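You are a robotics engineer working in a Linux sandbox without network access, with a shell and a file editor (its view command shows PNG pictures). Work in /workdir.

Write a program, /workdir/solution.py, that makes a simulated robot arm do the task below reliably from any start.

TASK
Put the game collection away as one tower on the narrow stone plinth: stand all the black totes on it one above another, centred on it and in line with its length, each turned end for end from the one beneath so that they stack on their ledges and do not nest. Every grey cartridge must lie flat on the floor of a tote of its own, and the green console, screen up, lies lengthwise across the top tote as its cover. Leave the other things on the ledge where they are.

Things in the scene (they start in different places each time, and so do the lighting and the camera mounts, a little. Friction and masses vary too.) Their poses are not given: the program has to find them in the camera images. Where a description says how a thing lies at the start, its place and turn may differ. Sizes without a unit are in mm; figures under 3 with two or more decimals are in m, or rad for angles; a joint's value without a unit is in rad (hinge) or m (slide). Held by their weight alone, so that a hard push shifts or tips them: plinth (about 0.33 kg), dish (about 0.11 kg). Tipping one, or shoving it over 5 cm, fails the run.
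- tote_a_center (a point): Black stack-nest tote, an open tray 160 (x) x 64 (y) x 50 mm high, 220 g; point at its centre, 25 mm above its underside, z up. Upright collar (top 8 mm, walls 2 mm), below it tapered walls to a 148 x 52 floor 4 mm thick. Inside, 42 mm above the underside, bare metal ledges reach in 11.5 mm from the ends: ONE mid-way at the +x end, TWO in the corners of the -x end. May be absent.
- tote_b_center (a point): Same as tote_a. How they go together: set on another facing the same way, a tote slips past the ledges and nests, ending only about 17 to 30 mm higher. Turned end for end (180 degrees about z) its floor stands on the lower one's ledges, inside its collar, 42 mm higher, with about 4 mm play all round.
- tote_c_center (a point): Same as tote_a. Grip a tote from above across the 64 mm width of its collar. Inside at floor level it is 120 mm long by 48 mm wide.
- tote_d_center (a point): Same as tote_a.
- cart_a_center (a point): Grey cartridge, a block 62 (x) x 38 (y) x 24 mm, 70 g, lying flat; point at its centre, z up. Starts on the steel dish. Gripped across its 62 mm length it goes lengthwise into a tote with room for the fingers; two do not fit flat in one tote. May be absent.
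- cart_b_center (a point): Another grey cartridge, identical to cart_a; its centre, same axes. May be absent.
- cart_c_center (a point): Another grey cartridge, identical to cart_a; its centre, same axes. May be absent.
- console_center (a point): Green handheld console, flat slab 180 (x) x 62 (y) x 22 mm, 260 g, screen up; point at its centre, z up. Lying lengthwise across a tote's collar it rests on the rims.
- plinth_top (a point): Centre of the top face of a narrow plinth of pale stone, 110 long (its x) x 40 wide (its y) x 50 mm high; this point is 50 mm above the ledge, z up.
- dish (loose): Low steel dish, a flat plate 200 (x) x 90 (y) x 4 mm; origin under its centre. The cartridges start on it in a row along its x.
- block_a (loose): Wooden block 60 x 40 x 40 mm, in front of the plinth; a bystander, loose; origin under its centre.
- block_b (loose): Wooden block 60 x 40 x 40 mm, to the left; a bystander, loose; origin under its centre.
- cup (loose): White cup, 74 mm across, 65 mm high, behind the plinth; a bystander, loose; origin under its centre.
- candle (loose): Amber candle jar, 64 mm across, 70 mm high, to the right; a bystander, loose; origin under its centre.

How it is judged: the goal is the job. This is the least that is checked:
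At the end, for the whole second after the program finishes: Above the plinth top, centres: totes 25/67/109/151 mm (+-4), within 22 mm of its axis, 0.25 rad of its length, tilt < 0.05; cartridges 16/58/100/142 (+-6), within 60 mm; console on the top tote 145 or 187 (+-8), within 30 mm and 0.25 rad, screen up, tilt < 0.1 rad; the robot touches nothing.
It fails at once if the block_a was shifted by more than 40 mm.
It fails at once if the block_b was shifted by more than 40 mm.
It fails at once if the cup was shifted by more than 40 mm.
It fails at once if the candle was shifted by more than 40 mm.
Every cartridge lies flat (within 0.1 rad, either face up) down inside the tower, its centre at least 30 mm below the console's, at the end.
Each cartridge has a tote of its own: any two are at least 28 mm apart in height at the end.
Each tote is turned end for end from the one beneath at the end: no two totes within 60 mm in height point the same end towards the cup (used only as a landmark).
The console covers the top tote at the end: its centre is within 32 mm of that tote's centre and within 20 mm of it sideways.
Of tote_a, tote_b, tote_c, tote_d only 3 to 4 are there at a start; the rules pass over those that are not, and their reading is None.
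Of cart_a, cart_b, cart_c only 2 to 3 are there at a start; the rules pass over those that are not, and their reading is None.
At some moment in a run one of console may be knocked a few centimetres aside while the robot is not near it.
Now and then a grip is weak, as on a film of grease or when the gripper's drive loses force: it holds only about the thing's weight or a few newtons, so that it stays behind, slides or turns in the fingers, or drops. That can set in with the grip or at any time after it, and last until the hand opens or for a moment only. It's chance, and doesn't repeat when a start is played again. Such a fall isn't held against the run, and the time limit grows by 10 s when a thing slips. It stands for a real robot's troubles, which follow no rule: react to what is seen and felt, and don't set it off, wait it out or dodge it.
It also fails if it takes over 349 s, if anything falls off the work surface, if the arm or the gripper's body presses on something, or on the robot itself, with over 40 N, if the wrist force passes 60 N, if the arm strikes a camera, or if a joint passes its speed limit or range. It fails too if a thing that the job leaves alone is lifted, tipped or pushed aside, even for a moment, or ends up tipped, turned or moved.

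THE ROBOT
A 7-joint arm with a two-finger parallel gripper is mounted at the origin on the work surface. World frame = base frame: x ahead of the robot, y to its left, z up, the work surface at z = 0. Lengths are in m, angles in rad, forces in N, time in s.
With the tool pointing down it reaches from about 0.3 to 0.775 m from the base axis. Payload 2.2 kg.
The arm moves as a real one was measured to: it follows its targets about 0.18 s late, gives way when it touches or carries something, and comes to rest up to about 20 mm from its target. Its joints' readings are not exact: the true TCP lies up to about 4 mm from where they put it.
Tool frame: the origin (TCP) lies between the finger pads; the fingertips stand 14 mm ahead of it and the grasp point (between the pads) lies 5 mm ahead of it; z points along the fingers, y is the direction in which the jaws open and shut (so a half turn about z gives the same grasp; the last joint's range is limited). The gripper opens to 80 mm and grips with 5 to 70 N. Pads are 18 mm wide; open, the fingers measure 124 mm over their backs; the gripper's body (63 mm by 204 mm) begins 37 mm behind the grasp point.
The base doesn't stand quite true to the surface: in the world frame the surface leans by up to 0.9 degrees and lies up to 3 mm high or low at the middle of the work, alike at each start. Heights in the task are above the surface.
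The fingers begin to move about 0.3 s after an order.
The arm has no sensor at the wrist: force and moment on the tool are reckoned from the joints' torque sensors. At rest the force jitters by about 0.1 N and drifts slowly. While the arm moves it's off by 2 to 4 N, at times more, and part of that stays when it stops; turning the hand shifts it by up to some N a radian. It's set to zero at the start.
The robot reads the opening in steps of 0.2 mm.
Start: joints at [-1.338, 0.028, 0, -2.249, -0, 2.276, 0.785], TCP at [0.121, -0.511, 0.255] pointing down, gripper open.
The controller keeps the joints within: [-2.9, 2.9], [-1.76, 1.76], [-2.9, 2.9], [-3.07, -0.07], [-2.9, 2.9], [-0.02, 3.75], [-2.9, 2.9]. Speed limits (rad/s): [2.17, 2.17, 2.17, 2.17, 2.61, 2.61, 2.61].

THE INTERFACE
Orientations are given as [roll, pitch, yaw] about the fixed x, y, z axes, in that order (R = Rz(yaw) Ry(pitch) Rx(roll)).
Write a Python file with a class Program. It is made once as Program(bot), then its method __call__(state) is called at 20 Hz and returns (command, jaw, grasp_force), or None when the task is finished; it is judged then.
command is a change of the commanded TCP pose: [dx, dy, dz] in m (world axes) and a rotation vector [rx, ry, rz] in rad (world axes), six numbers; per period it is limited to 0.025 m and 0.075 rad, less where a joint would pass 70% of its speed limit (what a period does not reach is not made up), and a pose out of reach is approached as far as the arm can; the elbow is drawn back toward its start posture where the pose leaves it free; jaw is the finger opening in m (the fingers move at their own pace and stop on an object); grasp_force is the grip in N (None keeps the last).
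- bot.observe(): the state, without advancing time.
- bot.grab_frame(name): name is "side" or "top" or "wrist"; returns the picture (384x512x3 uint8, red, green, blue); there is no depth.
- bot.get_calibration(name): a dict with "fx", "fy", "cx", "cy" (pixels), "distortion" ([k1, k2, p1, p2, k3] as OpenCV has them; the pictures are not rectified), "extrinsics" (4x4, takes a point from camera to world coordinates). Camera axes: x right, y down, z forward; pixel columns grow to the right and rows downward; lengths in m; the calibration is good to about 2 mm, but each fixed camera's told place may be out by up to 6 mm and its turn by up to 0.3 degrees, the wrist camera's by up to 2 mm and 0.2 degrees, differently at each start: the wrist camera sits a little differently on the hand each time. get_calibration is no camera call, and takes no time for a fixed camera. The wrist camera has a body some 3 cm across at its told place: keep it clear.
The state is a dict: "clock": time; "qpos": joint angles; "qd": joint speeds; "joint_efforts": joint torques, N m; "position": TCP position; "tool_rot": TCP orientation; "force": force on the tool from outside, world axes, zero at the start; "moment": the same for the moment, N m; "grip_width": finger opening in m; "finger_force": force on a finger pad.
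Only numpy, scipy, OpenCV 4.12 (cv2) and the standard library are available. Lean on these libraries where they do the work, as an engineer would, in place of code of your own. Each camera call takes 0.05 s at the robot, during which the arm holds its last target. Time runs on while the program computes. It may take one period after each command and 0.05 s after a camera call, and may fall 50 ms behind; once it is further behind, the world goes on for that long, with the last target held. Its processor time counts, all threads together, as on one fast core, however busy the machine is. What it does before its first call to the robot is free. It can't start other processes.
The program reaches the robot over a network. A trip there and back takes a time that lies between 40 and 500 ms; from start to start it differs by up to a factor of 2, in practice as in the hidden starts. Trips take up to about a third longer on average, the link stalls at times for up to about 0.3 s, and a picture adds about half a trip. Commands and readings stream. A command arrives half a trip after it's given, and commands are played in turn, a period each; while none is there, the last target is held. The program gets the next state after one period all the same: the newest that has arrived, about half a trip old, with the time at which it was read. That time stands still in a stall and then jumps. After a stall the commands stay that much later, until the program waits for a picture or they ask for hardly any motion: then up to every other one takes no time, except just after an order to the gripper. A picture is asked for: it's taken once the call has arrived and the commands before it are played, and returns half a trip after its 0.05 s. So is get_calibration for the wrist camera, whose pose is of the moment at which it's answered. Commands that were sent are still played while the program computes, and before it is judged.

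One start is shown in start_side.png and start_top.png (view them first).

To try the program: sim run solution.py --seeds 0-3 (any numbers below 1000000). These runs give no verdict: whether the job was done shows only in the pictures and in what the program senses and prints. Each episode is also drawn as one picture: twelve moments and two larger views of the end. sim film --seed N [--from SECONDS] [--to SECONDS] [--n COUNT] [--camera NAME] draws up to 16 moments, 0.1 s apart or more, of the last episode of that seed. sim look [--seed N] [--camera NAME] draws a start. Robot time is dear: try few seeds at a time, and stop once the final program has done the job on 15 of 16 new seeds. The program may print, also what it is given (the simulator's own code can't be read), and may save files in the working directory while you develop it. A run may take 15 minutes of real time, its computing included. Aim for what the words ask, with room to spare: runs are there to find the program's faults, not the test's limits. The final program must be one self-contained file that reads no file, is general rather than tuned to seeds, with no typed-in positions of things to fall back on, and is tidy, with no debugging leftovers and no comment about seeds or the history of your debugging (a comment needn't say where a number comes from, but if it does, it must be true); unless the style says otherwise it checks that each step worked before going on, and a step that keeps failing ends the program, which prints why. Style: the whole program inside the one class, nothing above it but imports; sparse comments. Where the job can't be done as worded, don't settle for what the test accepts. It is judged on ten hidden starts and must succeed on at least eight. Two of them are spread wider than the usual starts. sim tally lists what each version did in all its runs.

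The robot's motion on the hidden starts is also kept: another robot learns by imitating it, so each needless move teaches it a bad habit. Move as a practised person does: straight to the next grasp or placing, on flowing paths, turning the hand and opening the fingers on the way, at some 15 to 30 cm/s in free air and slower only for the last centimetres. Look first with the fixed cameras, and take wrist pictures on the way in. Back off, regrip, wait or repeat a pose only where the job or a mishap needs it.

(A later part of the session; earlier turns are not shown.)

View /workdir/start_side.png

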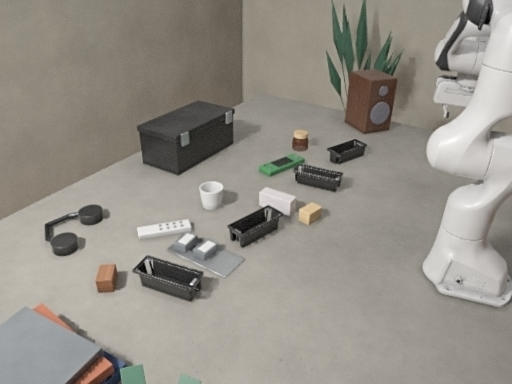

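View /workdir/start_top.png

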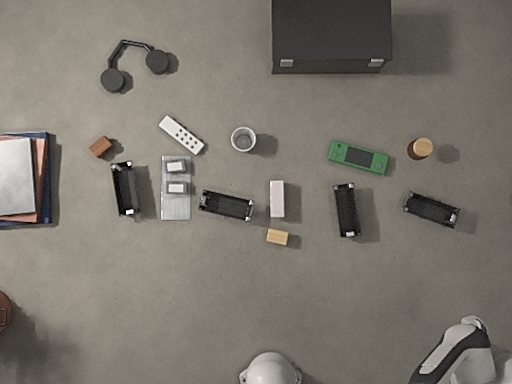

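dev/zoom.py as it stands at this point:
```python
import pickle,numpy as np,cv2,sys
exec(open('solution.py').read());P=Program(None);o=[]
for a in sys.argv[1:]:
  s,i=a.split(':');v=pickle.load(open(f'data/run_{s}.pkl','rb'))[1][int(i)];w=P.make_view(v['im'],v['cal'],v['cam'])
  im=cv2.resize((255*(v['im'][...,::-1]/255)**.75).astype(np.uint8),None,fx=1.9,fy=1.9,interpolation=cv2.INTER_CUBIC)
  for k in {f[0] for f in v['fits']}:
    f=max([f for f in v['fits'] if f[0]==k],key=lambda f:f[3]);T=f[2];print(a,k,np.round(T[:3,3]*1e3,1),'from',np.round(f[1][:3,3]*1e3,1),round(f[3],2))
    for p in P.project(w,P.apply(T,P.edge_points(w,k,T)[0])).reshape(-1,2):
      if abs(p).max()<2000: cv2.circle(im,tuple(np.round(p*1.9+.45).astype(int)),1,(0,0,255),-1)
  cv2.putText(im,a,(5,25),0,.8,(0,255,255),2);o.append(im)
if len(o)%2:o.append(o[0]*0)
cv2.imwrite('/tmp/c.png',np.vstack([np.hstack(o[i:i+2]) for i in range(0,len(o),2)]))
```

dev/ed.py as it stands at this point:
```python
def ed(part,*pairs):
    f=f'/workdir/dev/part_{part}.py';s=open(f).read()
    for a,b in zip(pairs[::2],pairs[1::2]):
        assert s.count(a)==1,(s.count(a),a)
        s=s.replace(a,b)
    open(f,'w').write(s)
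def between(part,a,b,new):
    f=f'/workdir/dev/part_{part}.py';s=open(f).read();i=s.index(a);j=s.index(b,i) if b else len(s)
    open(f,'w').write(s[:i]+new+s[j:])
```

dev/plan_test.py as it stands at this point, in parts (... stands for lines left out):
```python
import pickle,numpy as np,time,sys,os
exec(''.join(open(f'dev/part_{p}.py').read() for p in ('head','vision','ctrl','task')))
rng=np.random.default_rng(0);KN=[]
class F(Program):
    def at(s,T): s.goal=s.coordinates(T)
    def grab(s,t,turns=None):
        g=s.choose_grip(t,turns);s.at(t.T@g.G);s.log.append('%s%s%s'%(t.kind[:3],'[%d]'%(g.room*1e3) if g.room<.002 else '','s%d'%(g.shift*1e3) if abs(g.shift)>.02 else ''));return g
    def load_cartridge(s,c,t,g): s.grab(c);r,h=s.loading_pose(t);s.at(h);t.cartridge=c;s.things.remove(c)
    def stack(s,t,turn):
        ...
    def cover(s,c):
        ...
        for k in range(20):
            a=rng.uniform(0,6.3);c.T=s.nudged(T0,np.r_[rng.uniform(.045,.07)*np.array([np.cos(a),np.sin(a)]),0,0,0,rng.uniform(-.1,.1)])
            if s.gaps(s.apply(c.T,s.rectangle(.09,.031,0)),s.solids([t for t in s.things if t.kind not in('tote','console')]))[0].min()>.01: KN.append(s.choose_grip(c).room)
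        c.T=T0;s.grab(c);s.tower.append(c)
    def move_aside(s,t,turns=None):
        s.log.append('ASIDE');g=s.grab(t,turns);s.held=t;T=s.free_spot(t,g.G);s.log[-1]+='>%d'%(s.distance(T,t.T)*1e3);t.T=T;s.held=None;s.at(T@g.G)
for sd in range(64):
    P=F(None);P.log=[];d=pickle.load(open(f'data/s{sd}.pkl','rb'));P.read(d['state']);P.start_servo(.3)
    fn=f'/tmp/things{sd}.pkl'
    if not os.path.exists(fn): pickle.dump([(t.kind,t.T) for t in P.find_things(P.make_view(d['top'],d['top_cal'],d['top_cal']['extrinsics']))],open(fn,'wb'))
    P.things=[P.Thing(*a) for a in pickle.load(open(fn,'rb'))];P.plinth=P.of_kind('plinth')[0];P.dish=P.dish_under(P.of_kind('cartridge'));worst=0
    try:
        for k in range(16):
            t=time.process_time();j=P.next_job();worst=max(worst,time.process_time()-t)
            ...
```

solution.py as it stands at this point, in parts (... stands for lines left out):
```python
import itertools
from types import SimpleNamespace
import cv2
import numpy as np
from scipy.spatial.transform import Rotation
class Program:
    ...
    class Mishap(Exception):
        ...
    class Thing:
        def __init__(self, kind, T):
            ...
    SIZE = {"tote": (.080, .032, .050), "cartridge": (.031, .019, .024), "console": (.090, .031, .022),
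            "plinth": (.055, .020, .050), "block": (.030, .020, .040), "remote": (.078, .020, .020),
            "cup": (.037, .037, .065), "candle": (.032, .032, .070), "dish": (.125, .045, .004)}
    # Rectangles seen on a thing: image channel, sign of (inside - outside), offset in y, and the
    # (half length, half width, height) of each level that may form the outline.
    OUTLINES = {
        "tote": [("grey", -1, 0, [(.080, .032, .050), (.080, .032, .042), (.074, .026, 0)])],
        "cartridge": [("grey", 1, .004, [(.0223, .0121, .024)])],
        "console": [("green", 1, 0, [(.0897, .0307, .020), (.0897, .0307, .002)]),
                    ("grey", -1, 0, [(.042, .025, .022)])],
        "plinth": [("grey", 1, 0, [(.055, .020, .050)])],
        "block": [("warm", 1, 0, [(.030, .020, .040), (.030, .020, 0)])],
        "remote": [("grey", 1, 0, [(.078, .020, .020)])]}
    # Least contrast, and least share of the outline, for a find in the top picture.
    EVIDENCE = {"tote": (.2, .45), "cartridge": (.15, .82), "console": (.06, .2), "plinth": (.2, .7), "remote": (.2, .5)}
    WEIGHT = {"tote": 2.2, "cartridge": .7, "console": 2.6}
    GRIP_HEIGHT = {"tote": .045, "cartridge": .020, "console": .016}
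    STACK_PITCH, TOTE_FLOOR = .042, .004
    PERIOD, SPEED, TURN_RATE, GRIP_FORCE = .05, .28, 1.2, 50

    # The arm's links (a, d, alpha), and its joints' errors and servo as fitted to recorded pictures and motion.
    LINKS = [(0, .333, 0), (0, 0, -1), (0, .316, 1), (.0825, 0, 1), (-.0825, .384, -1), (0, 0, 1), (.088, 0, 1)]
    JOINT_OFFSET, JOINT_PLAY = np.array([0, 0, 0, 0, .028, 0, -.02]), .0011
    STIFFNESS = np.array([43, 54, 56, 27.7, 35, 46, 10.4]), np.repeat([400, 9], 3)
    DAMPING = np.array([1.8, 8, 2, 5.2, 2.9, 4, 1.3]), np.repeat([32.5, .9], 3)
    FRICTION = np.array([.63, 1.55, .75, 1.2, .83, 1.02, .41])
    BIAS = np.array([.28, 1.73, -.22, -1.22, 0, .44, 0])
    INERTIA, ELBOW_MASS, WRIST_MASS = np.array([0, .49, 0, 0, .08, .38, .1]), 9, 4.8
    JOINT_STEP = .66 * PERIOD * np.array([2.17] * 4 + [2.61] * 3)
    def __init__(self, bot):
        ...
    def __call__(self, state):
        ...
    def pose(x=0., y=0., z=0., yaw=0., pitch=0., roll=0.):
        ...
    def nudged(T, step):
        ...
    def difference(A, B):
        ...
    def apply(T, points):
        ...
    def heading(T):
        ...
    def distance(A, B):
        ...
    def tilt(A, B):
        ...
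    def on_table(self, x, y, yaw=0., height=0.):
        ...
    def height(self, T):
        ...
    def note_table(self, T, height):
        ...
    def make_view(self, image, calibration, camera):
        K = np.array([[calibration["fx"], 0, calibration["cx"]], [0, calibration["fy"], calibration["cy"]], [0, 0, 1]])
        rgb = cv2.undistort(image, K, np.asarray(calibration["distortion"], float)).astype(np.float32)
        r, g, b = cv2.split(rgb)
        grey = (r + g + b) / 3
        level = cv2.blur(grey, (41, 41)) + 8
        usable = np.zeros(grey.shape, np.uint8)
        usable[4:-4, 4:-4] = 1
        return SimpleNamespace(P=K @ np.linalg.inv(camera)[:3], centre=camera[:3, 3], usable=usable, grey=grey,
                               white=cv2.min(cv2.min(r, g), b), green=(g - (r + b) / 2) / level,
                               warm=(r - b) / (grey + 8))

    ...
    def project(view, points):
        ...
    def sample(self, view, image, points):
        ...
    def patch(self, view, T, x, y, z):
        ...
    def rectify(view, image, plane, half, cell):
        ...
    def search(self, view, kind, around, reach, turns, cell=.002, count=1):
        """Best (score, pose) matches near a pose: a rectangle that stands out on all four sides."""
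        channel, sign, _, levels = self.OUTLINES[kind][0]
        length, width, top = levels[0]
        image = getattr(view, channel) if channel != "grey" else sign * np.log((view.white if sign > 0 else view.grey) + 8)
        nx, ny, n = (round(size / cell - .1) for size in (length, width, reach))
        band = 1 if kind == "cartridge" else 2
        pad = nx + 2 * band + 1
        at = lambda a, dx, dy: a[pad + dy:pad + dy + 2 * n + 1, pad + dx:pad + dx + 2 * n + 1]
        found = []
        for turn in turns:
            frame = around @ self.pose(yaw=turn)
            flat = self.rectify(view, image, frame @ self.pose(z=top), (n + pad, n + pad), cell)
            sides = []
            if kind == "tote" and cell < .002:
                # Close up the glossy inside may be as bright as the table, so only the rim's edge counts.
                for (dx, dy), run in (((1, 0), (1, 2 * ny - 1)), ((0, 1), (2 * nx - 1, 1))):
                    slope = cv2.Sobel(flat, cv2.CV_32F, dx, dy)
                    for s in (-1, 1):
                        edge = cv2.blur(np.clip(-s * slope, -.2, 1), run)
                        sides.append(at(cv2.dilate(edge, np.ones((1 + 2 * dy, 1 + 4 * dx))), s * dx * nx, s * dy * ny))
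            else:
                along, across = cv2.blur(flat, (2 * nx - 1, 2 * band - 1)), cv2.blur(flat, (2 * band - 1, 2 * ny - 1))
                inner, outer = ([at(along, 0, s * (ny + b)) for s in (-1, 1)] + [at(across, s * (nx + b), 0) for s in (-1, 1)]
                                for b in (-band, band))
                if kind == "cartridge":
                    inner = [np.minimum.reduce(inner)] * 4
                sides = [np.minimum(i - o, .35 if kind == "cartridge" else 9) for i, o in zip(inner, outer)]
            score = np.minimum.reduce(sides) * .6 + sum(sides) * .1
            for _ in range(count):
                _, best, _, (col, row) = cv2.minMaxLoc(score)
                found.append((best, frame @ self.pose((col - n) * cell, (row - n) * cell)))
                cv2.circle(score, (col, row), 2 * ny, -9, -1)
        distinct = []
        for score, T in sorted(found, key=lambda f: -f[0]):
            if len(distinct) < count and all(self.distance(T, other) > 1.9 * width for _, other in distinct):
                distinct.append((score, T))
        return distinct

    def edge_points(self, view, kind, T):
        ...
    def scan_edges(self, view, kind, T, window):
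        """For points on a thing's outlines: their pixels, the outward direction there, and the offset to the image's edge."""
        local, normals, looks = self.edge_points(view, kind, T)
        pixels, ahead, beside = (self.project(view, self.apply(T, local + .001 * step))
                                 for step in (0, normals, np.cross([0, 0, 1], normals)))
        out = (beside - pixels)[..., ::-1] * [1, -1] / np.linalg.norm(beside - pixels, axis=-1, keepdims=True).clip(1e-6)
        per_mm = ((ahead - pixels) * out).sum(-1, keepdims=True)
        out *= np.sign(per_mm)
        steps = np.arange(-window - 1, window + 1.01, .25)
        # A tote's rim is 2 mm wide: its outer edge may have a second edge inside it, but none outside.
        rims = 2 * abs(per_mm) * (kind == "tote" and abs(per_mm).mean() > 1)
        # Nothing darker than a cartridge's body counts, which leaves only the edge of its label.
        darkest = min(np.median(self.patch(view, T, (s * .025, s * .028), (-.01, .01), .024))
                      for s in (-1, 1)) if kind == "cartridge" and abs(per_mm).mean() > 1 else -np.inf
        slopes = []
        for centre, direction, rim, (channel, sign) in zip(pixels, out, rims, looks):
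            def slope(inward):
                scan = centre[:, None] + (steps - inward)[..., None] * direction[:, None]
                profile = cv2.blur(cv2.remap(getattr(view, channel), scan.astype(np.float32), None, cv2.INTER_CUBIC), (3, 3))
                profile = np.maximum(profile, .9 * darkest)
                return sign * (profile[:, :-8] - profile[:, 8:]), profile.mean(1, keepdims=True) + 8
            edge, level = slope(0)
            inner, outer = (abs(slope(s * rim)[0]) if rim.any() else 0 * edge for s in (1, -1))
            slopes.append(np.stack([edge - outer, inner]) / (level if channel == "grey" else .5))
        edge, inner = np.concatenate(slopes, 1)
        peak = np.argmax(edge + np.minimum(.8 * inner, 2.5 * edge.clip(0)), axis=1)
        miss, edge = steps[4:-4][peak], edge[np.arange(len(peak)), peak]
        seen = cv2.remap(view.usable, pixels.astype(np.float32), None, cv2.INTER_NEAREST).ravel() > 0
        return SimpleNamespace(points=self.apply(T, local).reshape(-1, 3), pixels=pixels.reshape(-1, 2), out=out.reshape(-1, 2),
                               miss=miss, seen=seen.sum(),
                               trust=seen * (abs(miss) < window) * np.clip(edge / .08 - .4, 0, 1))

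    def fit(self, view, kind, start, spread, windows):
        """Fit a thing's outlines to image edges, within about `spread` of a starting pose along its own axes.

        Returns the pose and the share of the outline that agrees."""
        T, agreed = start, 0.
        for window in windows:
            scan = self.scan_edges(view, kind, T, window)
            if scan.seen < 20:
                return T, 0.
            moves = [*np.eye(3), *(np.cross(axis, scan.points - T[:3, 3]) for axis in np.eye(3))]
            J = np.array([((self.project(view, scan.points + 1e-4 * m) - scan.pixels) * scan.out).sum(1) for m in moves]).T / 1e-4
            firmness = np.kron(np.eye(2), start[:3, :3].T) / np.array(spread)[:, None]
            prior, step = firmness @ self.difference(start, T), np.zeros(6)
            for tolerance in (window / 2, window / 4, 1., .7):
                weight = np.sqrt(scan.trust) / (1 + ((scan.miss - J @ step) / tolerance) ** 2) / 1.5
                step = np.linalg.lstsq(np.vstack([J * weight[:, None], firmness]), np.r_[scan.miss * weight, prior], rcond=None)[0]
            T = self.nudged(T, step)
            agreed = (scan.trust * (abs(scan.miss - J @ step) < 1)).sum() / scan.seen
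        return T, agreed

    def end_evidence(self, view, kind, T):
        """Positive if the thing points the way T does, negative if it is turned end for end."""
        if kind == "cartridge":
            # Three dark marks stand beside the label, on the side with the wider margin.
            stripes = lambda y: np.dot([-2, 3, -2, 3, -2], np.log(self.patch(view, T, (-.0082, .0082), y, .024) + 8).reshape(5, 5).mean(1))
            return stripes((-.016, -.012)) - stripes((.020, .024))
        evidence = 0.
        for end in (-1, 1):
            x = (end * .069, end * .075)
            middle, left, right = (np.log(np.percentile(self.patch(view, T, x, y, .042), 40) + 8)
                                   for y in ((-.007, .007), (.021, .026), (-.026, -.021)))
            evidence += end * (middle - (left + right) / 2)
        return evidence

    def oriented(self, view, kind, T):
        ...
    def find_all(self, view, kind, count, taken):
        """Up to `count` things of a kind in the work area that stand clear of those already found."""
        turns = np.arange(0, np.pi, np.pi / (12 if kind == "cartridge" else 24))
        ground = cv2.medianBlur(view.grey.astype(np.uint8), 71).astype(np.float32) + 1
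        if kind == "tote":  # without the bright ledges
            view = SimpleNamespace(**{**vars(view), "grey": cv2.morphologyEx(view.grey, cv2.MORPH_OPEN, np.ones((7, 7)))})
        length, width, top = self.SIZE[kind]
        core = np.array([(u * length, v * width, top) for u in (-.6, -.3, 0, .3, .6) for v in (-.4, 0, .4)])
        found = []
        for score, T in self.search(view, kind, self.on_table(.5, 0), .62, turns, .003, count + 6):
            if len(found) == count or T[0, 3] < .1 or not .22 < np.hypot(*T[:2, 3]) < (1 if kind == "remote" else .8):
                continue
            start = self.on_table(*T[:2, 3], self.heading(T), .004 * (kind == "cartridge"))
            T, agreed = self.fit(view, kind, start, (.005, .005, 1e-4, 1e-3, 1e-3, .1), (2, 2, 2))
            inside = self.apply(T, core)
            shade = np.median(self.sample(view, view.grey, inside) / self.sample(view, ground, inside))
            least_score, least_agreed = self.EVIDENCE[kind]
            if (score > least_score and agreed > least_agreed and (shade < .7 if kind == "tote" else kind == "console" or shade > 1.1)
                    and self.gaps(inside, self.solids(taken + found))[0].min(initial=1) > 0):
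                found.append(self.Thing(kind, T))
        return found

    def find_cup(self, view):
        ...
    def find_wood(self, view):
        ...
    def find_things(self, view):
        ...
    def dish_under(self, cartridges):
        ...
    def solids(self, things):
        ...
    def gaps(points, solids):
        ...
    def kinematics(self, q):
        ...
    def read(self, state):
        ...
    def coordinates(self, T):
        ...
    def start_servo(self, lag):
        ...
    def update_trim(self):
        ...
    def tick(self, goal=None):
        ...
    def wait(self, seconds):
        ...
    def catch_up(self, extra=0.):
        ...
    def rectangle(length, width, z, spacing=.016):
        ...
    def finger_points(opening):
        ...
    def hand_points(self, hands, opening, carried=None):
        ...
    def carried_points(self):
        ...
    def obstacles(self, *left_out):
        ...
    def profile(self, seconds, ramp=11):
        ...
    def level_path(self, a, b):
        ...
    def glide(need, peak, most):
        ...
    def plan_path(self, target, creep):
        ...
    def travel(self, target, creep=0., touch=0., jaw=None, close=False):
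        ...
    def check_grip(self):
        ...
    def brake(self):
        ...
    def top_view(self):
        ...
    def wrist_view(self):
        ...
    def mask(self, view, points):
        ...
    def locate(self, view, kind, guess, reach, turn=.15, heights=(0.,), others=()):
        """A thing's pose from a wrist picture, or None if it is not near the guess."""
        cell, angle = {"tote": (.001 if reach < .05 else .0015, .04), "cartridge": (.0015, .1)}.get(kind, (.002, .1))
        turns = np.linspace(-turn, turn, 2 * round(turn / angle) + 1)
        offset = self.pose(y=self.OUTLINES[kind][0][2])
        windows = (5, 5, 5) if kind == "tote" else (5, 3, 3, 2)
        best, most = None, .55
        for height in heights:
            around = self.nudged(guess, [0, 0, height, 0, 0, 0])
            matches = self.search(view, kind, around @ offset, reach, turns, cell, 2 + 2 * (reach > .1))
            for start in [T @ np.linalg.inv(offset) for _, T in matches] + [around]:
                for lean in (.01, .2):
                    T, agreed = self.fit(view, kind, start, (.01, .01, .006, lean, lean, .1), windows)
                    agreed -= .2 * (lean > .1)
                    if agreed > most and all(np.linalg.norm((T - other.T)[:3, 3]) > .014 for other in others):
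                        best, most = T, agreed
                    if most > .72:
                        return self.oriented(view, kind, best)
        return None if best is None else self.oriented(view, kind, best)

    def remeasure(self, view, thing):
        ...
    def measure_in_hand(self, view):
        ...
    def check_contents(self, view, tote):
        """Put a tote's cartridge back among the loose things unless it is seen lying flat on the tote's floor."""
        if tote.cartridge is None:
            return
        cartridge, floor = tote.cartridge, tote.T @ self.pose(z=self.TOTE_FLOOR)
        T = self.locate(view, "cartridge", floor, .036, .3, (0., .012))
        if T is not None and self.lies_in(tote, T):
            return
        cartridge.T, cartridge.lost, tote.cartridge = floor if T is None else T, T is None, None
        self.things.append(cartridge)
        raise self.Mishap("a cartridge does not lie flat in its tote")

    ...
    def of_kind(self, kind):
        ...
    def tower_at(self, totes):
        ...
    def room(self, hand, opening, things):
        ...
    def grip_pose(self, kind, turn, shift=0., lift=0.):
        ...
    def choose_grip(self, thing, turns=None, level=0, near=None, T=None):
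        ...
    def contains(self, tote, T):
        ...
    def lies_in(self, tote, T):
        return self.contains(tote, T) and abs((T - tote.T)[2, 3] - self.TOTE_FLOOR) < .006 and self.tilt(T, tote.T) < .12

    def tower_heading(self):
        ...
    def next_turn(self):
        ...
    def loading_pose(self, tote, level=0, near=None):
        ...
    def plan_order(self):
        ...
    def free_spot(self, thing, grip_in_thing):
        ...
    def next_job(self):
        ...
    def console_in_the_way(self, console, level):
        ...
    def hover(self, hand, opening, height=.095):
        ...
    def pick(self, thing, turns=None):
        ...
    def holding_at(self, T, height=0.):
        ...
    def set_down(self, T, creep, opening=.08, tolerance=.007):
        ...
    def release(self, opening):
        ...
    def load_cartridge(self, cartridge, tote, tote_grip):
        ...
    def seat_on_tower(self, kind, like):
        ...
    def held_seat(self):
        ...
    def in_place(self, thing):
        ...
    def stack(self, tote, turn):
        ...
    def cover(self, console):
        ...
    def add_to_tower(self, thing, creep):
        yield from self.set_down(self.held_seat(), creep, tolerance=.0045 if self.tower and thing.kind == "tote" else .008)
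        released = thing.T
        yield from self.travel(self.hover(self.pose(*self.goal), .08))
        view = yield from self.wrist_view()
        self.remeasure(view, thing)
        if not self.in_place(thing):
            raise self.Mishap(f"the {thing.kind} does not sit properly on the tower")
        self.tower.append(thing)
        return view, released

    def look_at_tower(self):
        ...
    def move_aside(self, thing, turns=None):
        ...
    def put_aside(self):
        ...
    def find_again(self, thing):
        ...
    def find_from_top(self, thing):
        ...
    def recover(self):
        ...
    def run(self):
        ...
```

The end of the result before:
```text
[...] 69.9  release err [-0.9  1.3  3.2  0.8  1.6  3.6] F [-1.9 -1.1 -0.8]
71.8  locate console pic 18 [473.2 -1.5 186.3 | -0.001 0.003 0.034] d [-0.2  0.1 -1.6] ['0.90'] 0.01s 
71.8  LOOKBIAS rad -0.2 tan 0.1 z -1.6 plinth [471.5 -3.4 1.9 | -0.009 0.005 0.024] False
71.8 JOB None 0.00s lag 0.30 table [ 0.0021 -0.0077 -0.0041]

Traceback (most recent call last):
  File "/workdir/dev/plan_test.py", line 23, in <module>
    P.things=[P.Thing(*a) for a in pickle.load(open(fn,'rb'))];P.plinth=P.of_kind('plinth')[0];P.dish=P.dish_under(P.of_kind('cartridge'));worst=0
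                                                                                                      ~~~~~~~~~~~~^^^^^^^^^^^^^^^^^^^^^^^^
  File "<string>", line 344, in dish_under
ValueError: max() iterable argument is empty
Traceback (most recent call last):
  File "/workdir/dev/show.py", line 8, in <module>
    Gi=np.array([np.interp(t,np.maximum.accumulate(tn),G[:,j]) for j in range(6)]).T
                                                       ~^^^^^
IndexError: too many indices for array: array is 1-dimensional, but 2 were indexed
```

```bash
cd /workdir; rm /tmp/things*.pkl; for s in 2 3; do cp data/run_$s.pkl data/keep/b$s.pkl; done; python3 dev/zoom.py 3:4 3:6 3:11 2:10; python3 dev/show.py 3 44 63 >/dev/null
```

View /tmp/c.png

View /tmp/a.png

View /workdir/pics/film_81_3.png

```text
3:4 cartridge [ 504.  -103.1    2.7] from [ 505.2 -103.5    7.6] 0.94
3:4 tote [ 504.5 -100.5    3.6] from [ 504.4 -100.8    3.4] 0.82
3:6 cartridge [469.7  -6.   52.3] from [470.3  -4.3  56.1] 0.86
3:6 tote [470.2  -4.4  52.1] from [470.1  -4.1  52.1] 0.98
3:11 cartridge [4.695e+02 4.000e-01 9.740e+01] from [472.2  -3.3  99.2] 1.0
3:11 tote [472.2  -3.3  95.2] from [471.7  -3.3  95.7] 1.0
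2:10 cartridge [483.1  33.   95.6] from [481.4  33.5  97.5] 1.0
2:10 tote [481.4  33.5  93.5] from [481.5  33.6  93.9] 1.0
```

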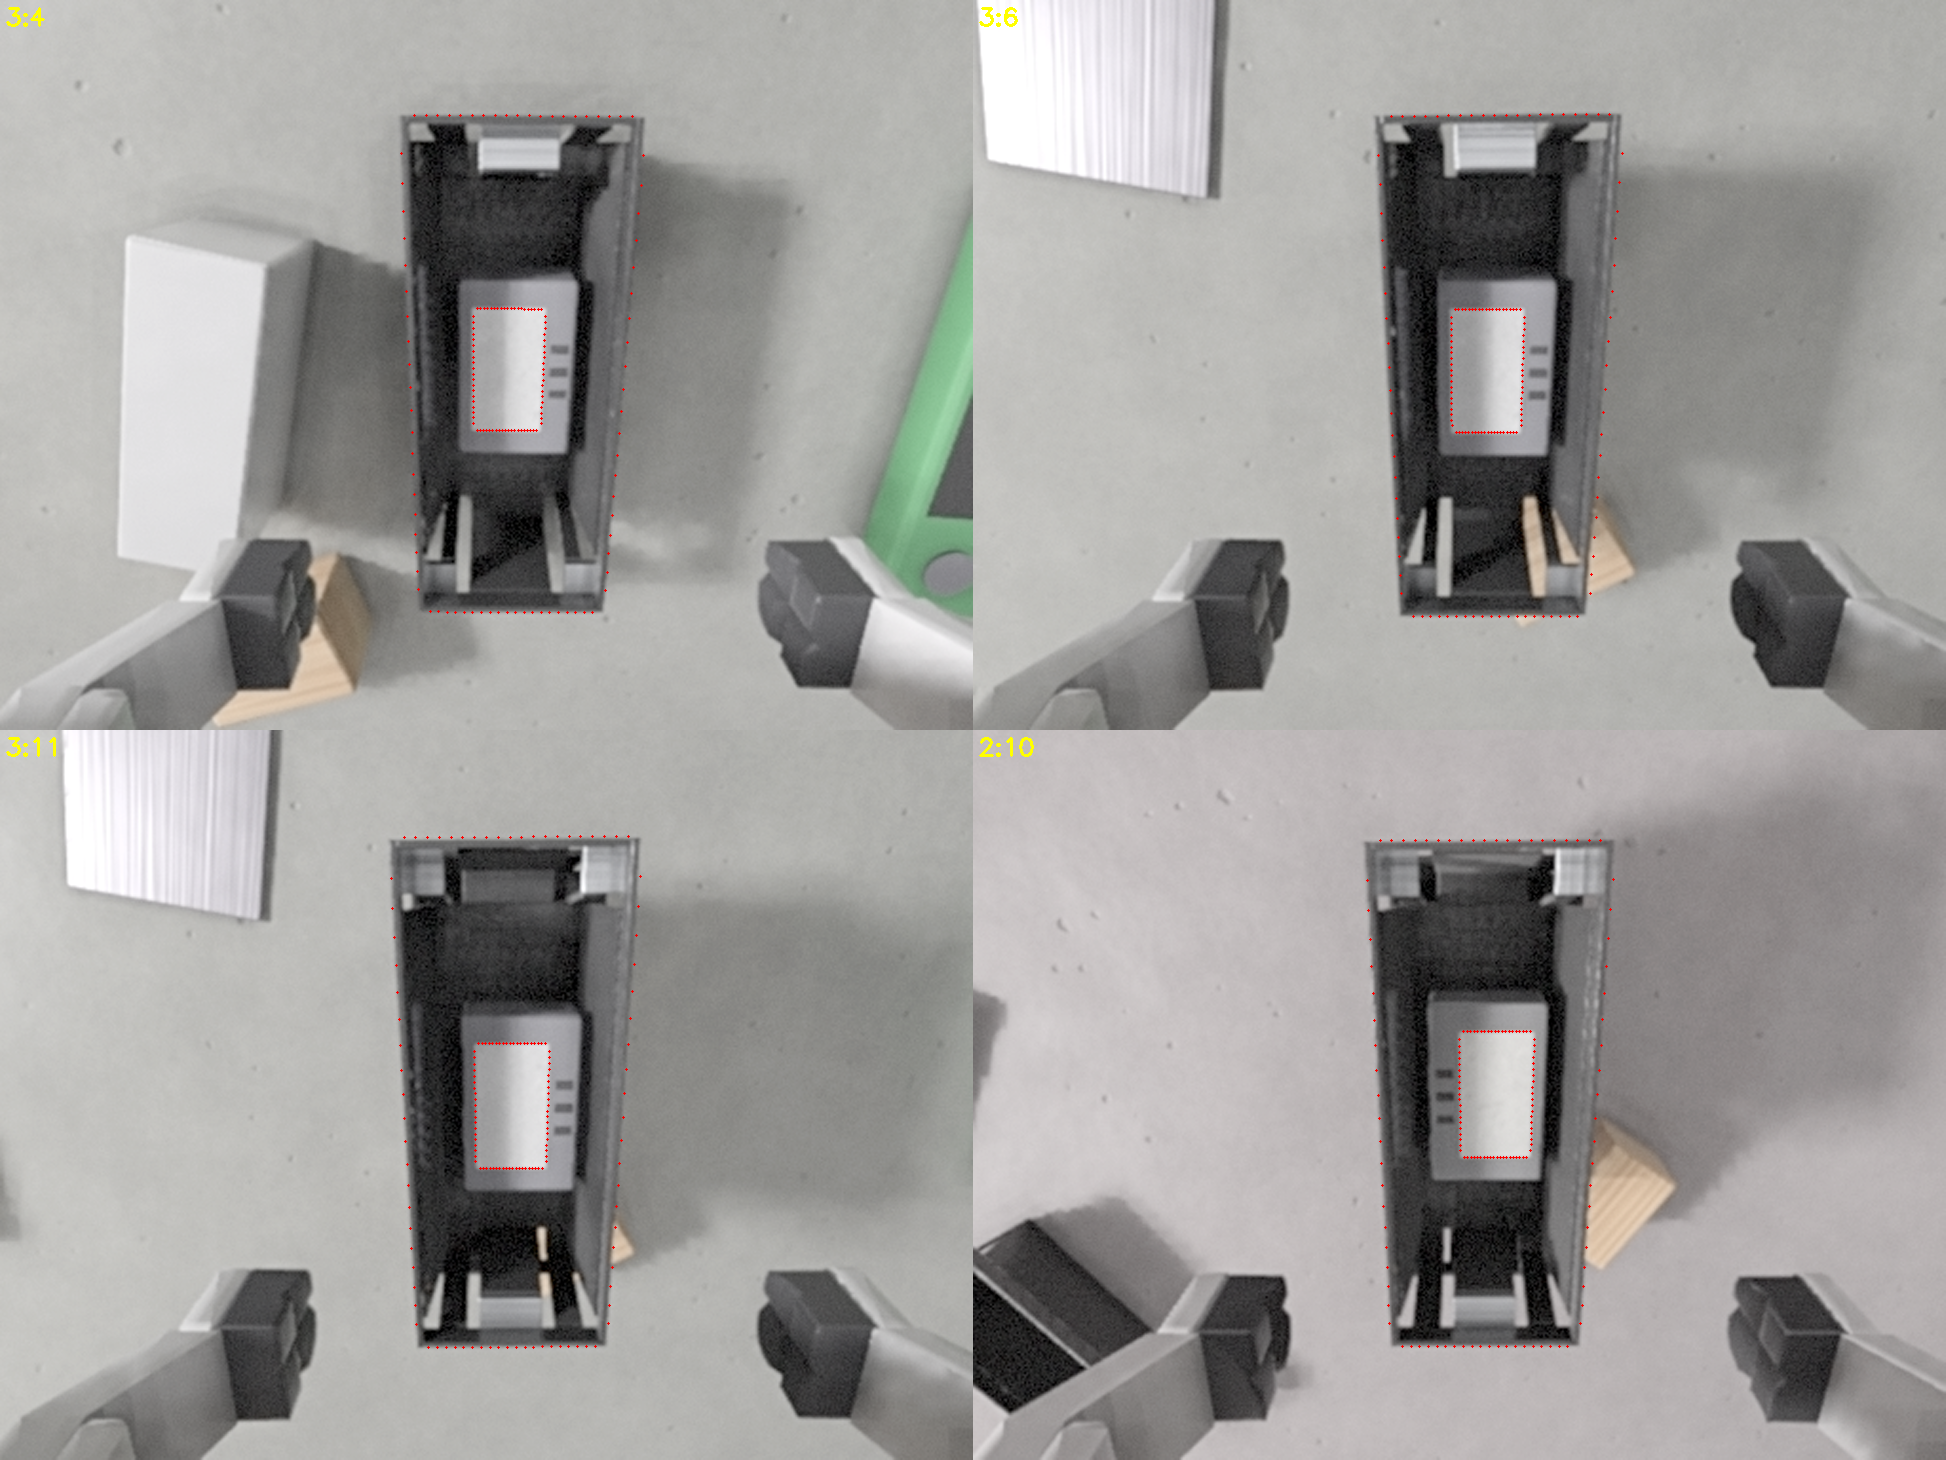

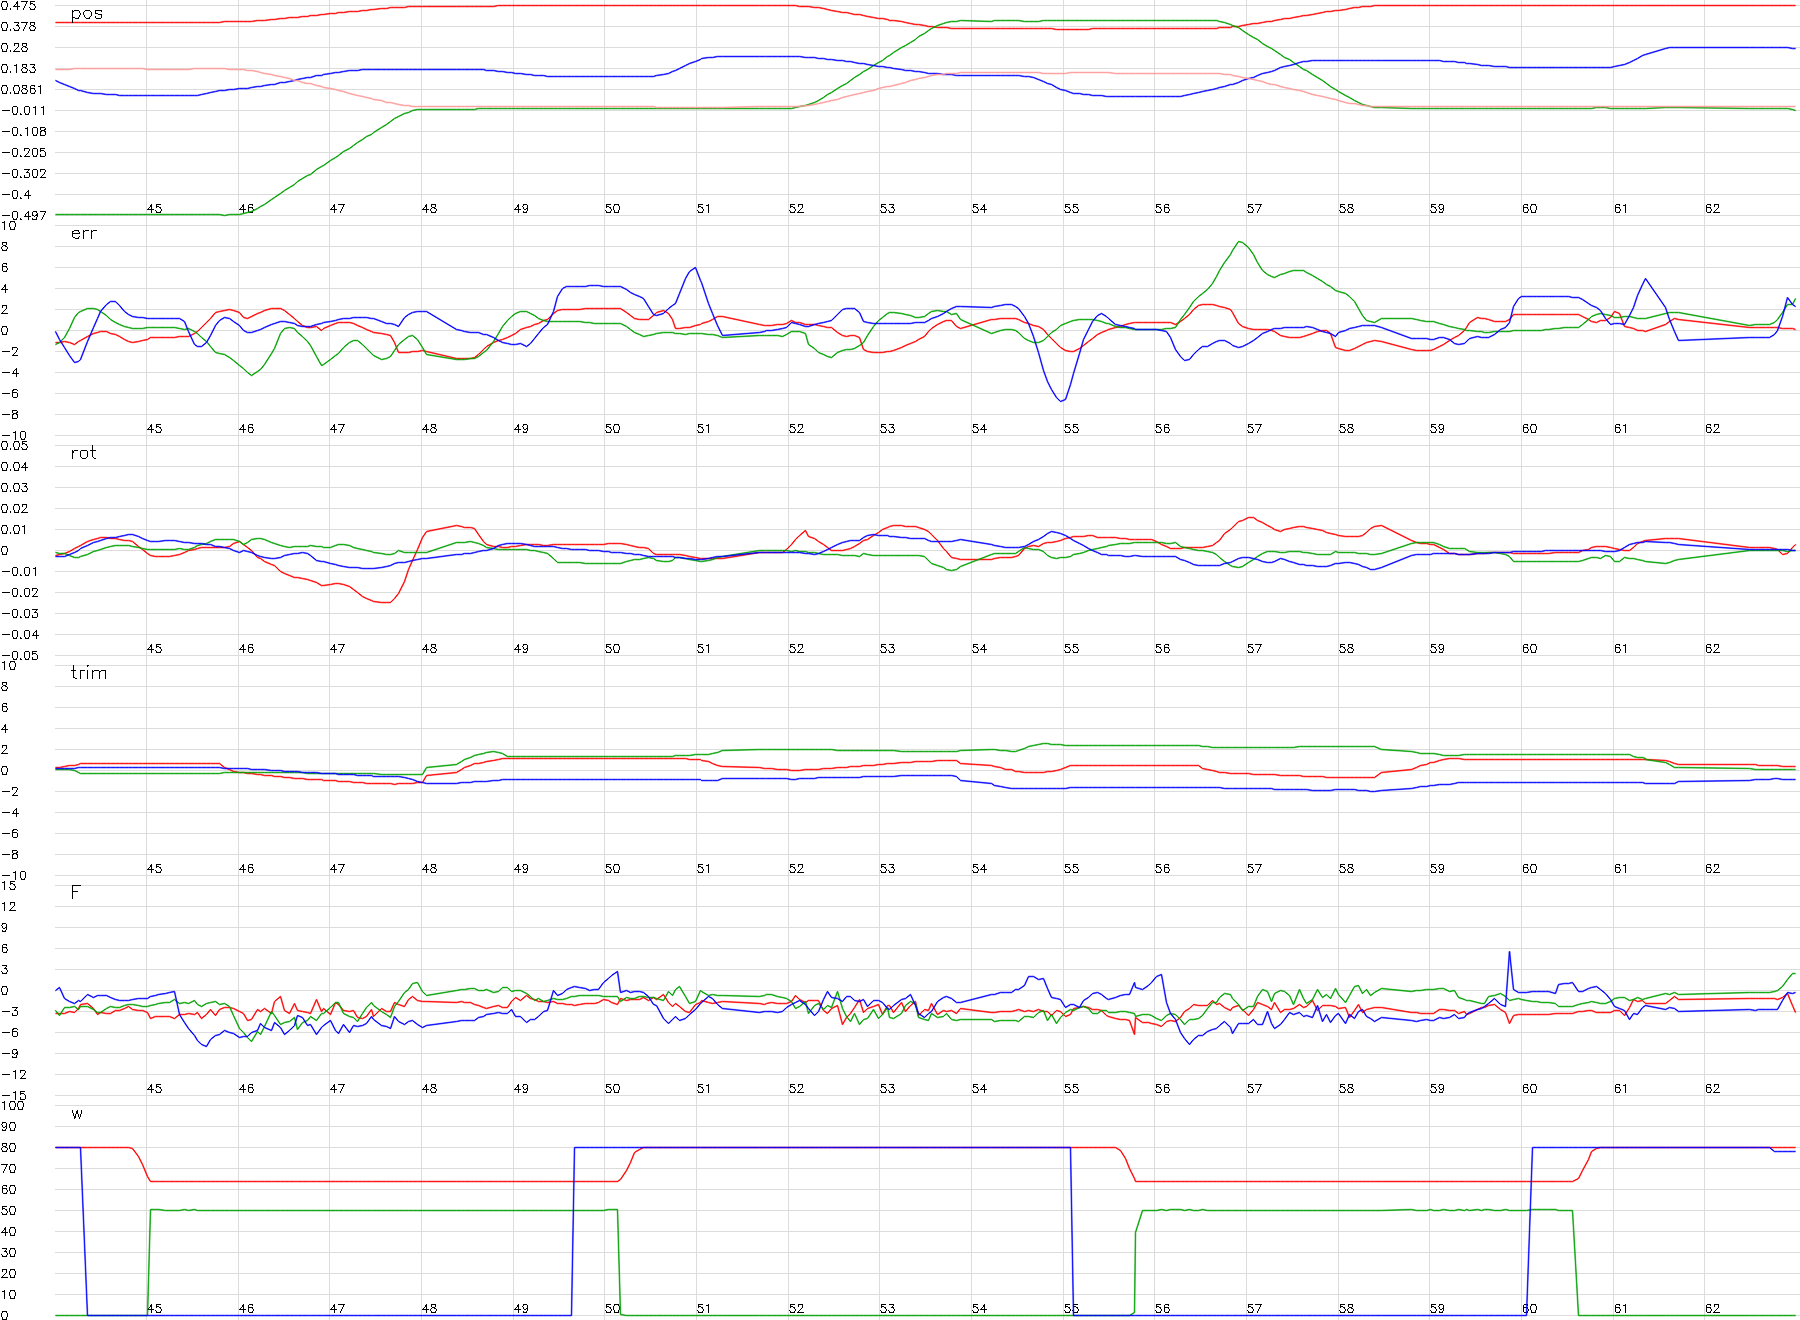

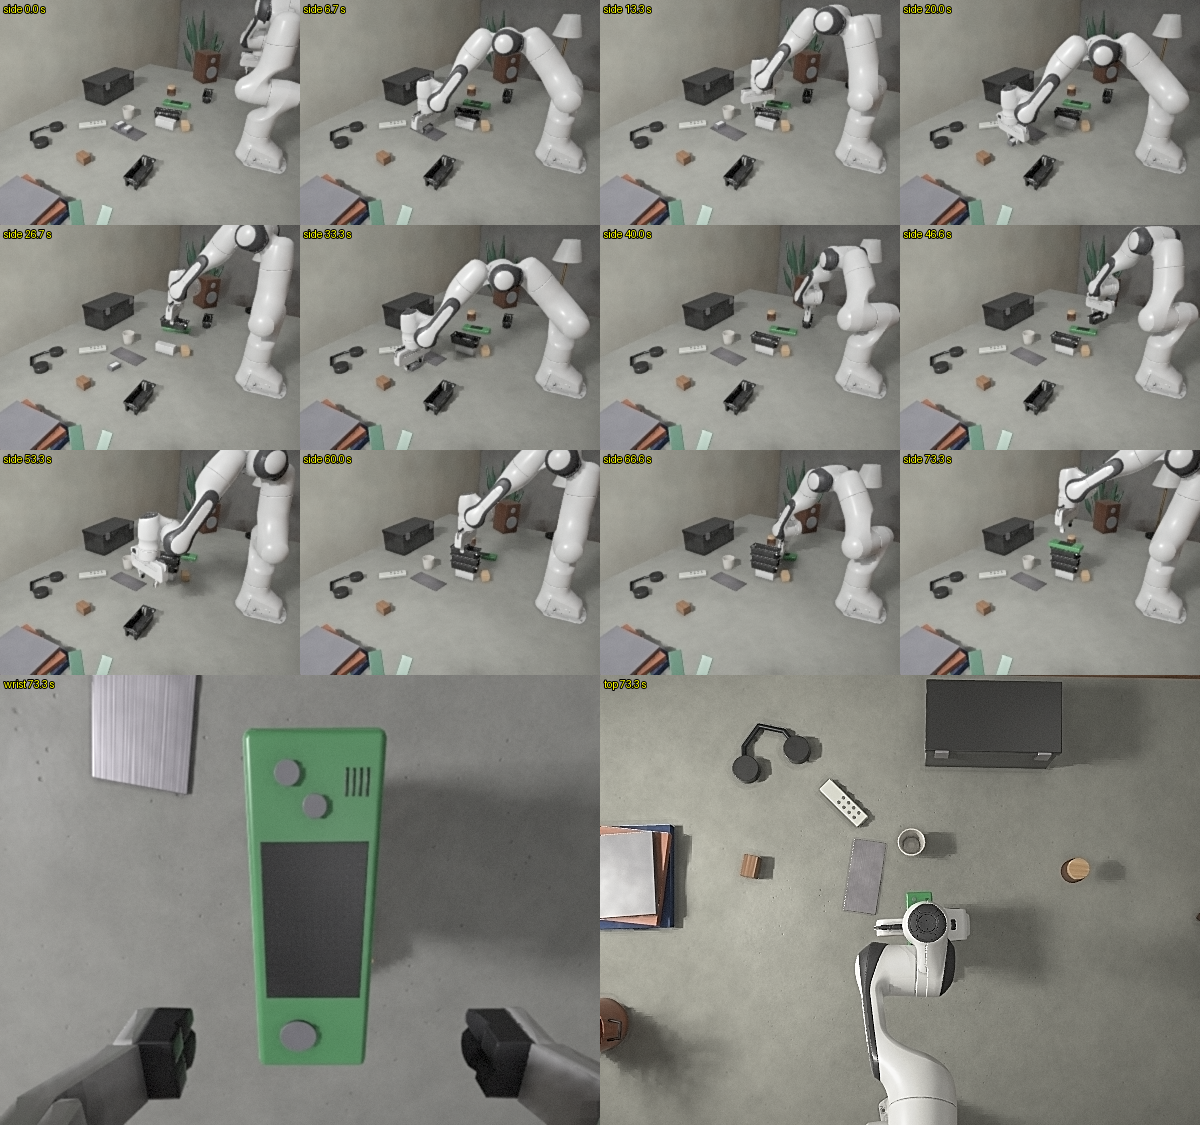

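```bash
cd /workdir/dev; python3 - <<'E'
from ed import *
ed('vision','''                if kind == "cartridge":
                    inner = [np.minimum.reduce(inner)] * 4
                sides = [np.minimum(i - o, .35 if kind == "cartridge" else 9) for i, o in zip(inner, outer)]
''','''                if kind == "cartridge" and cell > .002:  # from afar, a label is evenly white
                    inner = [np.minimum.reduce(inner)] * 4
                sides = [np.minimum(i - o, .3 if kind == "cartridge" and cell < .002 else 9) for i, o in zip(inner, outer)]
''','''min(np.median(self.patch(view, T, (s * .025, s * .028), (-.01, .01), .024))''','''min(np.percentile(self.patch(view, T, (s * .025, s * .028), (-.007, .015), .024), 15)''')
ed('head','''        "console": [(''','''        "cartridge body": [("grey", 1, 0, [(.0308, .0188, .024)])],
        "console": [(''')
ed('task','''        if T is not None and self.lies_in(tote, T):
            return
''','''        if T is not None and self.lies_in(tote, T):
            return
        body = self.locate(view, "cartridge body", floor, .036, .3)
        if body is not None and self.lies_in(tote, body):
            return
''','abs((T - tote.T)[2, 3] - self.TOTE_FLOOR) < .006','-.009 < (T - tote.T)[2, 3] - self.TOTE_FLOOR < .006','tolerance=.0045','tolerance=.0055')
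E
cat > replay.py <<'E'
import pickle,numpy as np,sys,glob,time
exec(''.join(open(f'dev/part_{p}.py').read() for p in ('head','vision','ctrl','task')))
class Q(Program):
    def fit(s,*a):
        r=super().fit(*a);s.q.append(round(float(r[1]),2));return r
P=Q(None)
for fn in sys.argv[1:]:
  for i,v in enumerate(pickle.load(open(fn,'rb'))[1]):
    ks=[f[0] for f in v['fits']]
    if v['cal']['fx']<400 and ks[:1]==['tote'] and 'cartridge' in ks:
        w=P.make_view(v['im'],v['cal'],v['cam']);P.q=[];T=P.locate(w,'tote',v['fits'][0][1],.024);o=[str(P.q[:4])]
        for k in ('cartridge','cartridge body'):
            P.q=[];C=P.locate(w,k,T@P.pose(z=.004),.036,.3);o.append('None' if C is None else '%.1f %.2f %s'%((C-T)[2,3]*1e3-4,P.tilt(C,T),P.q[:3]))
        print(fn[-8:],i,*o,sep=' | ')
E
cat > margins.py <<'E'
import pickle,numpy as np,glob
src=''.join(open(f'dev/part_{p}.py').read() for p in ('head','vision','ctrl','task'))
src=src.replace("            least_score, least_agreed =","            if self.gaps(inside, self.solids(taken + found))[0].min(initial=1) > 0: D.append((kind,sd,round(score,2),round(float(agreed),2),round(float(shade),2)))\n            least_score, least_agreed =")
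exec(src);P=Program(None);D=[];o=[]
for sd in range(len(glob.glob('data/s*.pkl'))):
    d=pickle.load(open(f'data/s{sd}.pkl','rb'));k=[t.kind for t in P.find_things(P.make_view(d['top'],d['top_cal'],d['top_cal']['extrinsics']))];o.append('%d:%d%d%s'%(sd,k.count('tote'),k.count('cartridge'),'' if {'console','plinth','remote'}<=set(k) else '!'))
print(*o)
for k,(a,b) in P.EVIDENCE.items():
    ok=lambda r:r[2]>a and r[3]>b and (r[4]<.7 if k=='tote' else k=='console' or r[4]>1.1)
    R=[r for r in D if r[0]==k];print(k,'weakest',[r[1:] for r in sorted(filter(ok,R),key=lambda r:r[2]*r[3])[:7]],'\n   best rejected',[r[1:] for r in sorted([r for r in R if not ok(r)],key=lambda r:-r[2]*r[3])[:7]])
E
cd ..; export OMP_NUM_THREADS=1; python3 dev/replay.py data/keep/[ab][0135].pkl data/keep/b2.pkl; python3 dev/margins.py;  python3 dev/plan_test.py | grep -E "ASIDE|FAIL|LOOP|knock"
```

```text
p/a0.pkl | 3 | [0.7, 0.73, 0.7, 0.73] | -0.1 0.00 [1.0] | 1.6 0.00 [1.0]
p/a0.pkl | 5 | [0.96] | 0.2 0.00 [1.0] | 1.1 0.00 [1.0]
p/a0.pkl | 8 | [0.78] | -0.7 0.00 [1.0] | 0.4 0.00 [1.0]
p/a0.pkl | 10 | [0.93] | 0.7 0.00 [0.57, 0.67, 0.36] | 1.2 0.00 [1.0]
p/a1.pkl | 3 | [0.86] | 0.6 0.00 [1.0] | 4.7 0.00 [0.76]
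p/a1.pkl | 5 | [0.91] | 0.5 0.00 [1.0] | 1.5 0.00 [0.85]
p/a1.pkl | 8 | [0.64, 0.63, 0.64, 0.63] | -1.0 0.00 [1.0] | 0.1 0.00 [1.0]
p/a1.pkl | 10 | [0.88] | 0.2 0.00 [1.0] | 0.3 0.00 [0.75]
p/a1.pkl | 13 | [0.9] | -0.4 0.00 [1.0] | 3.3 0.00 [0.81]
p/a1.pkl | 15 | [0.97] | -0.3 0.00 [1.0] | 0.6 0.00 [0.86]
p/a5.pkl | 4 | [0.82] | -0.7 0.00 [1.0] | 1.3 0.00 [1.0]
p/a5.pkl | 6 | [0.88] | -0.6 0.00 [0.78] | -0.3 0.00 [0.97]
p/a5.pkl | 9 | [0.82] | 1.8 0.00 [1.0] | 7.2 0.00 [0.74]
p/a5.pkl | 11 | [0.88] | 0.6 0.00 [1.0] | 0.5 0.00 [0.95]
0:32 1:33 2:32 3:32 4:32 5:42 6:32 7:42 8:42 9:43 10:33 11:32 12:33 13:42 14:43 15:43 16:33 17:32 18:42 19:32 20:42 21:33 22:33 23:33 24:32 25:43 26:42 27:33 28:33 29:32 30:32 31:43 32:32 33:43 34:32 35:42 36:43 37:43 38:42 39:42 40:32 41:42 42:43 43:32 44:33 45:33 46:33 47:32 48:33 49:42 50:33 51:42 52:43 53:32 54:43 55:33 56:43 57:32 58:32 59:33 60:33 61:42 62:33 63:42
tote weakest [(46, 0.3, 0.69, 0.46), (17, 0.32, 0.72, 0.5), (34, 0.36, 0.66, 0.52), (38, 0.4, 0.6, 0.4), (21, 0.33, 0.73, 0.58), (53, 0.45, 0.54, 0.32), (54, 0.33, 0.74, 0.44)] 
   best rejected [(1, 0.21, 0.64, 0.72), (46, 0.25, 0.3, 0.47), (22, 0.21, 0.34, 0.36), (29, 0.26, 0.27, 0.94), (19, 0.19, 0.36, 0.46), (21, 0.14, 0.29, 0.88)]
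cartridge weakest [(10, 0.27, 1.0, 1.46), (43, 0.28, 1.0, 1.41), (23, 0.29, 1.0, 1.45), (45, 0.29, 1.0, 1.55), (6, 0.31, 1.0, 1.32), (55, 0.31, 1.0, 1.58), (63, 0.31, 1.0, 1.45)] 
   best rejected [(51, 0.22, 0.78, 1.24), (18, 0.23, 0.56, 1.62), (18, 0.23, 0.26, 1.01)]
console weakest [(21, 0.13, 0.93, 0.5), (25, 0.13, 0.95, 0.61), (40, 0.13, 0.96, 0.53), (63, 0.13, 0.96, 0.65), (15, 0.13, 0.99, 0.66), (58, 0.13, 0.99, 0.62), (49, 0.14, 0.93, 0.52)] 
   best rejected []
plinth weakest [(62, 0.4, 1.0, 1.34), (21, 0.43, 1.0, 1.38), (40, 0.44, 1.0, 1.29), (2, 0.45, 1.0, 1.38), (14, 0.45, 1.0, 1.27), (33, 0.45, 1.0, 1.36), (46, 0.45, 1.0, 1.35)] 
   best rejected []
remote weakest [(42, 0.33, 0.75, 1.28), (6, 0.34, 0.75, 1.4), (17, 0.35, 0.75, 1.35), (21, 0.35, 0.75, 1.31), (60, 0.35, 0.75, 1.34), (25, 0.36, 0.75, 1.33), (62, 0.36, 0.75, 1.32)] 
   best rejected []
3 car ASIDE car>160 tot/0.2 car tot/1.7 tot/1.5 con 0.05s
5 ASIDE con>288 car tot/0.9 car tot/1.2 tot/1.4 tot/1.7 con 0.04s
12 ASIDE con>252 car tot/0.9 car tot/0.9 car tot/1.3 con 0.03s
15 car ASIDE tot>41 ASIDE tot>14 tot/0.4 car tot/4.5 car tot/0.8 tot/0.1 con 0.07s
16 car car ASIDE car>369 car tot/0.4 tot/0.9 tot/0.2 con 0.09s
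18 car[0] ASIDE car>220 tot/0.3 car tot/0.5 tot/2.1 tot/0.7 con 0.08s
19 ASIDE con>318 car tot/0.8 car tot/2.1 tot/0.6 con 0.05s
23 car car ASIDE car>160 tot/0.3 tot/3.1 car tot/0.6 cons-40 0.06s
25 car car ASIDE car>179 car tot/0.4 tot/1.0 tot/2.0 tot/0.3 con 0.08s
28 ASIDE con>354 car tot/1.8 car tot/1.7 car tot/1.1 con 0.05s
29 ASIDE con>262 car tot/1.2 car tot/0.3 tot/0.4 con 0.10s
34 ASIDE con>263 car tot/1.1 car tot/0.6 tot/1.3 con 0.04s
35 ASIDE con>53 car tot/1.5 car tot/0.4 tot/0.8 tot/0.9 con 0.05s
51 ASIDE con>100 car tot/1.4 car tot/1.4 tot/0.3 tot/0.2 con 0.08s
53 ASIDE con>106 car tot/0.4 car tot/1.5 tot/0.4 con 0.05s
56 ASIDE con>354 car tot/2.7 car tot/1.3 car tot/0.3 tot/0.1 con 0.09s
63 ASIDE con>353 car tot/0.1 car tot/1.4 tot/0.9 tot/0.2 con 0.09s
knock blocked 0.026703499079189688 0.007366482504604052
Traceback (most recent call last):
  File "/workdir/dev/replay.py", line 13, in <module>
    P.q=[];C=P.locate(w,k,T@P.pose(z=.004),.036,.3);o.append('None' if C is None else '%.1f %.2f %s'%((C-T)[2,3]*1e3-4,P.tilt(C,T),P.q[:3]))
                          ~^~~~~~~~~~~~~~~
ValueError: matmul: Input operand 0 does not have enough dimensions (has 0, gufunc core with signature (n?,k),(k,m?)->(n?,m?) requires 1)
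```

```bash
cd /workdir/dev; cat > replay2.py <<'E'
import pickle,numpy as np,sys,glob,time
exec(''.join(open(f'dev/part_{p}.py').read() for p in ('head','vision','ctrl','task')))
class Q(Program):
    def fit(s,*a):
        r=super().fit(*a);s.q.append(round(float(r[1]),2));return r
P=Q(None);rng=np.random.default_rng(0);S=[];A=[]
for fn in sys.argv[1:]:
  for i,v in enumerate(pickle.load(open(fn,'rb'))[1][:30]):
    f=[f for f in v['fits'] if f[0]=='tote' and f[4][0]==.01]
    if v['cal']['fx']<400 and f:
        w=P.make_view(v['im'],v['cal'],v['cam']);w.usable=v['usable'];G=max(f[:1]+f[2:3],key=lambda f:f[3])[2];R=[];qs=[]
        for k in range(5):
            P.q=[];T=P.locate(w,'tote',P.nudged(G,rng.normal(size=6)*[.005,.005,.002,.004,.004,.03]),.024);qs.append(max(P.q[::2]))
            if T is not None: R.append(P.difference(T,G if T[:3,0]@G[:3,0]>0 else G@P.pose(yaw=np.pi)))
        R=np.array(R).reshape(-1,6)*1e3;sp=np.ptp(R,axis=0) if len(R) else np.ones(6)*9;S.append(sp);A.append(min(qs))
        if len(R)<5 or sp[:2].max()>1.8 or sp[3:5].max()>35: print(fn[-8:],i,len(R),qs,sp.round(1))
print(len(S),np.mean(S,0).round(2),np.percentile(A,[0,5,50]))
E
cd ..; export OMP_NUM_THREADS=1; python3 dev/replay2.py data/keep/[ab]*.pkl; cd dev; python3 - <<'E'
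from ed import *
between('vision','        slopes = []\n','    def fit(','''        slopes = []
        for centre, direction, rim, (channel, sign) in zip(pixels, out, rims, looks):
            def slope(inward):
                scan = centre[:, None] + (steps - inward)[..., None] * direction[:, None]
                profile = cv2.blur(cv2.remap(getattr(view, channel), scan.astype(np.float32), None, cv2.INTER_CUBIC), (3, 3))
                profile = np.maximum(profile, .9 * darkest)
                scale = profile.mean(1, keepdims=True) + 8 if channel == "grey" else .5
                return sign * (profile[:, :-8] - profile[:, 8:]), scale, profile[:, 8:]
            edge, scale, beyond = slope(0)
            inner, outer = (abs(slope(s * rim)[0]) if rim.any() else 0 * edge for s in (1, -1))
            slopes.append([(edge - outer) / scale, inner / scale, beyond])
        edge, inner, beyond = np.concatenate(slopes, 1)
        peak = np.argmax(edge + np.minimum(.8 * inner, 2.5 * edge.clip(0)), axis=1)
        edge, inner, beyond = (a[np.arange(len(peak)), peak] for a in (edge, inner, beyond))
        miss = steps[4:-4][peak]
        # Against a shadow the outer edge may vanish, and a lone edge is then the inner one.
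        lone = (inner < .5 * edge) & (beyond < .72 * view.lit)
        seen = cv2.remap(view.usable, pixels.astype(np.float32), None, cv2.INTER_NEAREST).ravel() > 0
        return SimpleNamespace(points=self.apply(T, local).reshape(-1, 3), pixels=pixels.reshape(-1, 2), out=out.reshape(-1, 2),
                               miss=miss, if_inner=miss + rims.ravel() * lone, seen=seen.sum(),
                               trust=seen * (abs(miss) < window) * np.clip(edge / .08 - .4, 0, 1))

''')
ed('vision','''                weight = np.sqrt(scan.trust) / (1 + ((scan.miss''','''                miss = np.where(abs(scan.if_inner - J @ step) + .7 < abs(scan.miss - J @ step), scan.if_inner, scan.miss)
                weight = np.sqrt(scan.trust) / (1 + ((miss''','np.r_[scan.miss * weight','np.r_[miss * weight','(abs(scan.miss - J @ step) < 1)','(abs(miss - J @ step) < 1)',
'usable=usable, grey=grey,','usable=usable, grey=grey,\n                               lit=np.percentile(grey[::8, ::8], 70),',
'score > least_score and','score * agreed > least_score and','shade < .7 if','shade < .8 if')
ed('head','''{"tote": (.2, .45), "cartridge": (.15, .82), "console": (.06, .2), "plinth": (.2, .7), "remote": (.2, .5)}''','''{"tote": (.16, .4), "cartridge": (.15, .85), "console": (.05, .5), "plinth": (.2, .7), "remote": (.15, .5)}''')
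ed('task','''                    if agreed > most and all(np.linalg.norm((T - other.T)[:3, 3]) > .014 for other in others):
''','''                    if kind == "tote" and abs(self.end_evidence(view, kind, T)) < .5:
                        agreed -= .2
                    if agreed > most and all(np.linalg.norm((T - other.T)[:3, 3]) > .014 for other in others):
''','''        best, most = None, .55
''','''        best, most = None, .45 if kind == "tote" else .58
''')
E
cd ..; python3 dev/replay2.py data/keep/[ab]*.pkl
```

```text
p/a5.pkl 16 3 [0.73, 0.73, 0.46, 0.45, 0.73] [ 0.6  6.5  7.4  7.  11.   7.3]
52 [0.36 0.51 0.63 8.08 7.17 1.28] [0.45  0.64  0.875]
p/a2.pkl 3 5 [0.95, 0.74, 0.95, 0.85, 0.95] [ 0.7  2.   1.7  5.7 10.1  4.6]
p/a5.pkl 16 5 [0.77, 0.73, 0.53, 0.5, 0.76] [ 1.2  3.1  5.2 73.8 59.3 22.5]
52 [0.37 0.53 0.79 9.61 7.68 1.92] [0.5    0.6565 0.9   ]
```

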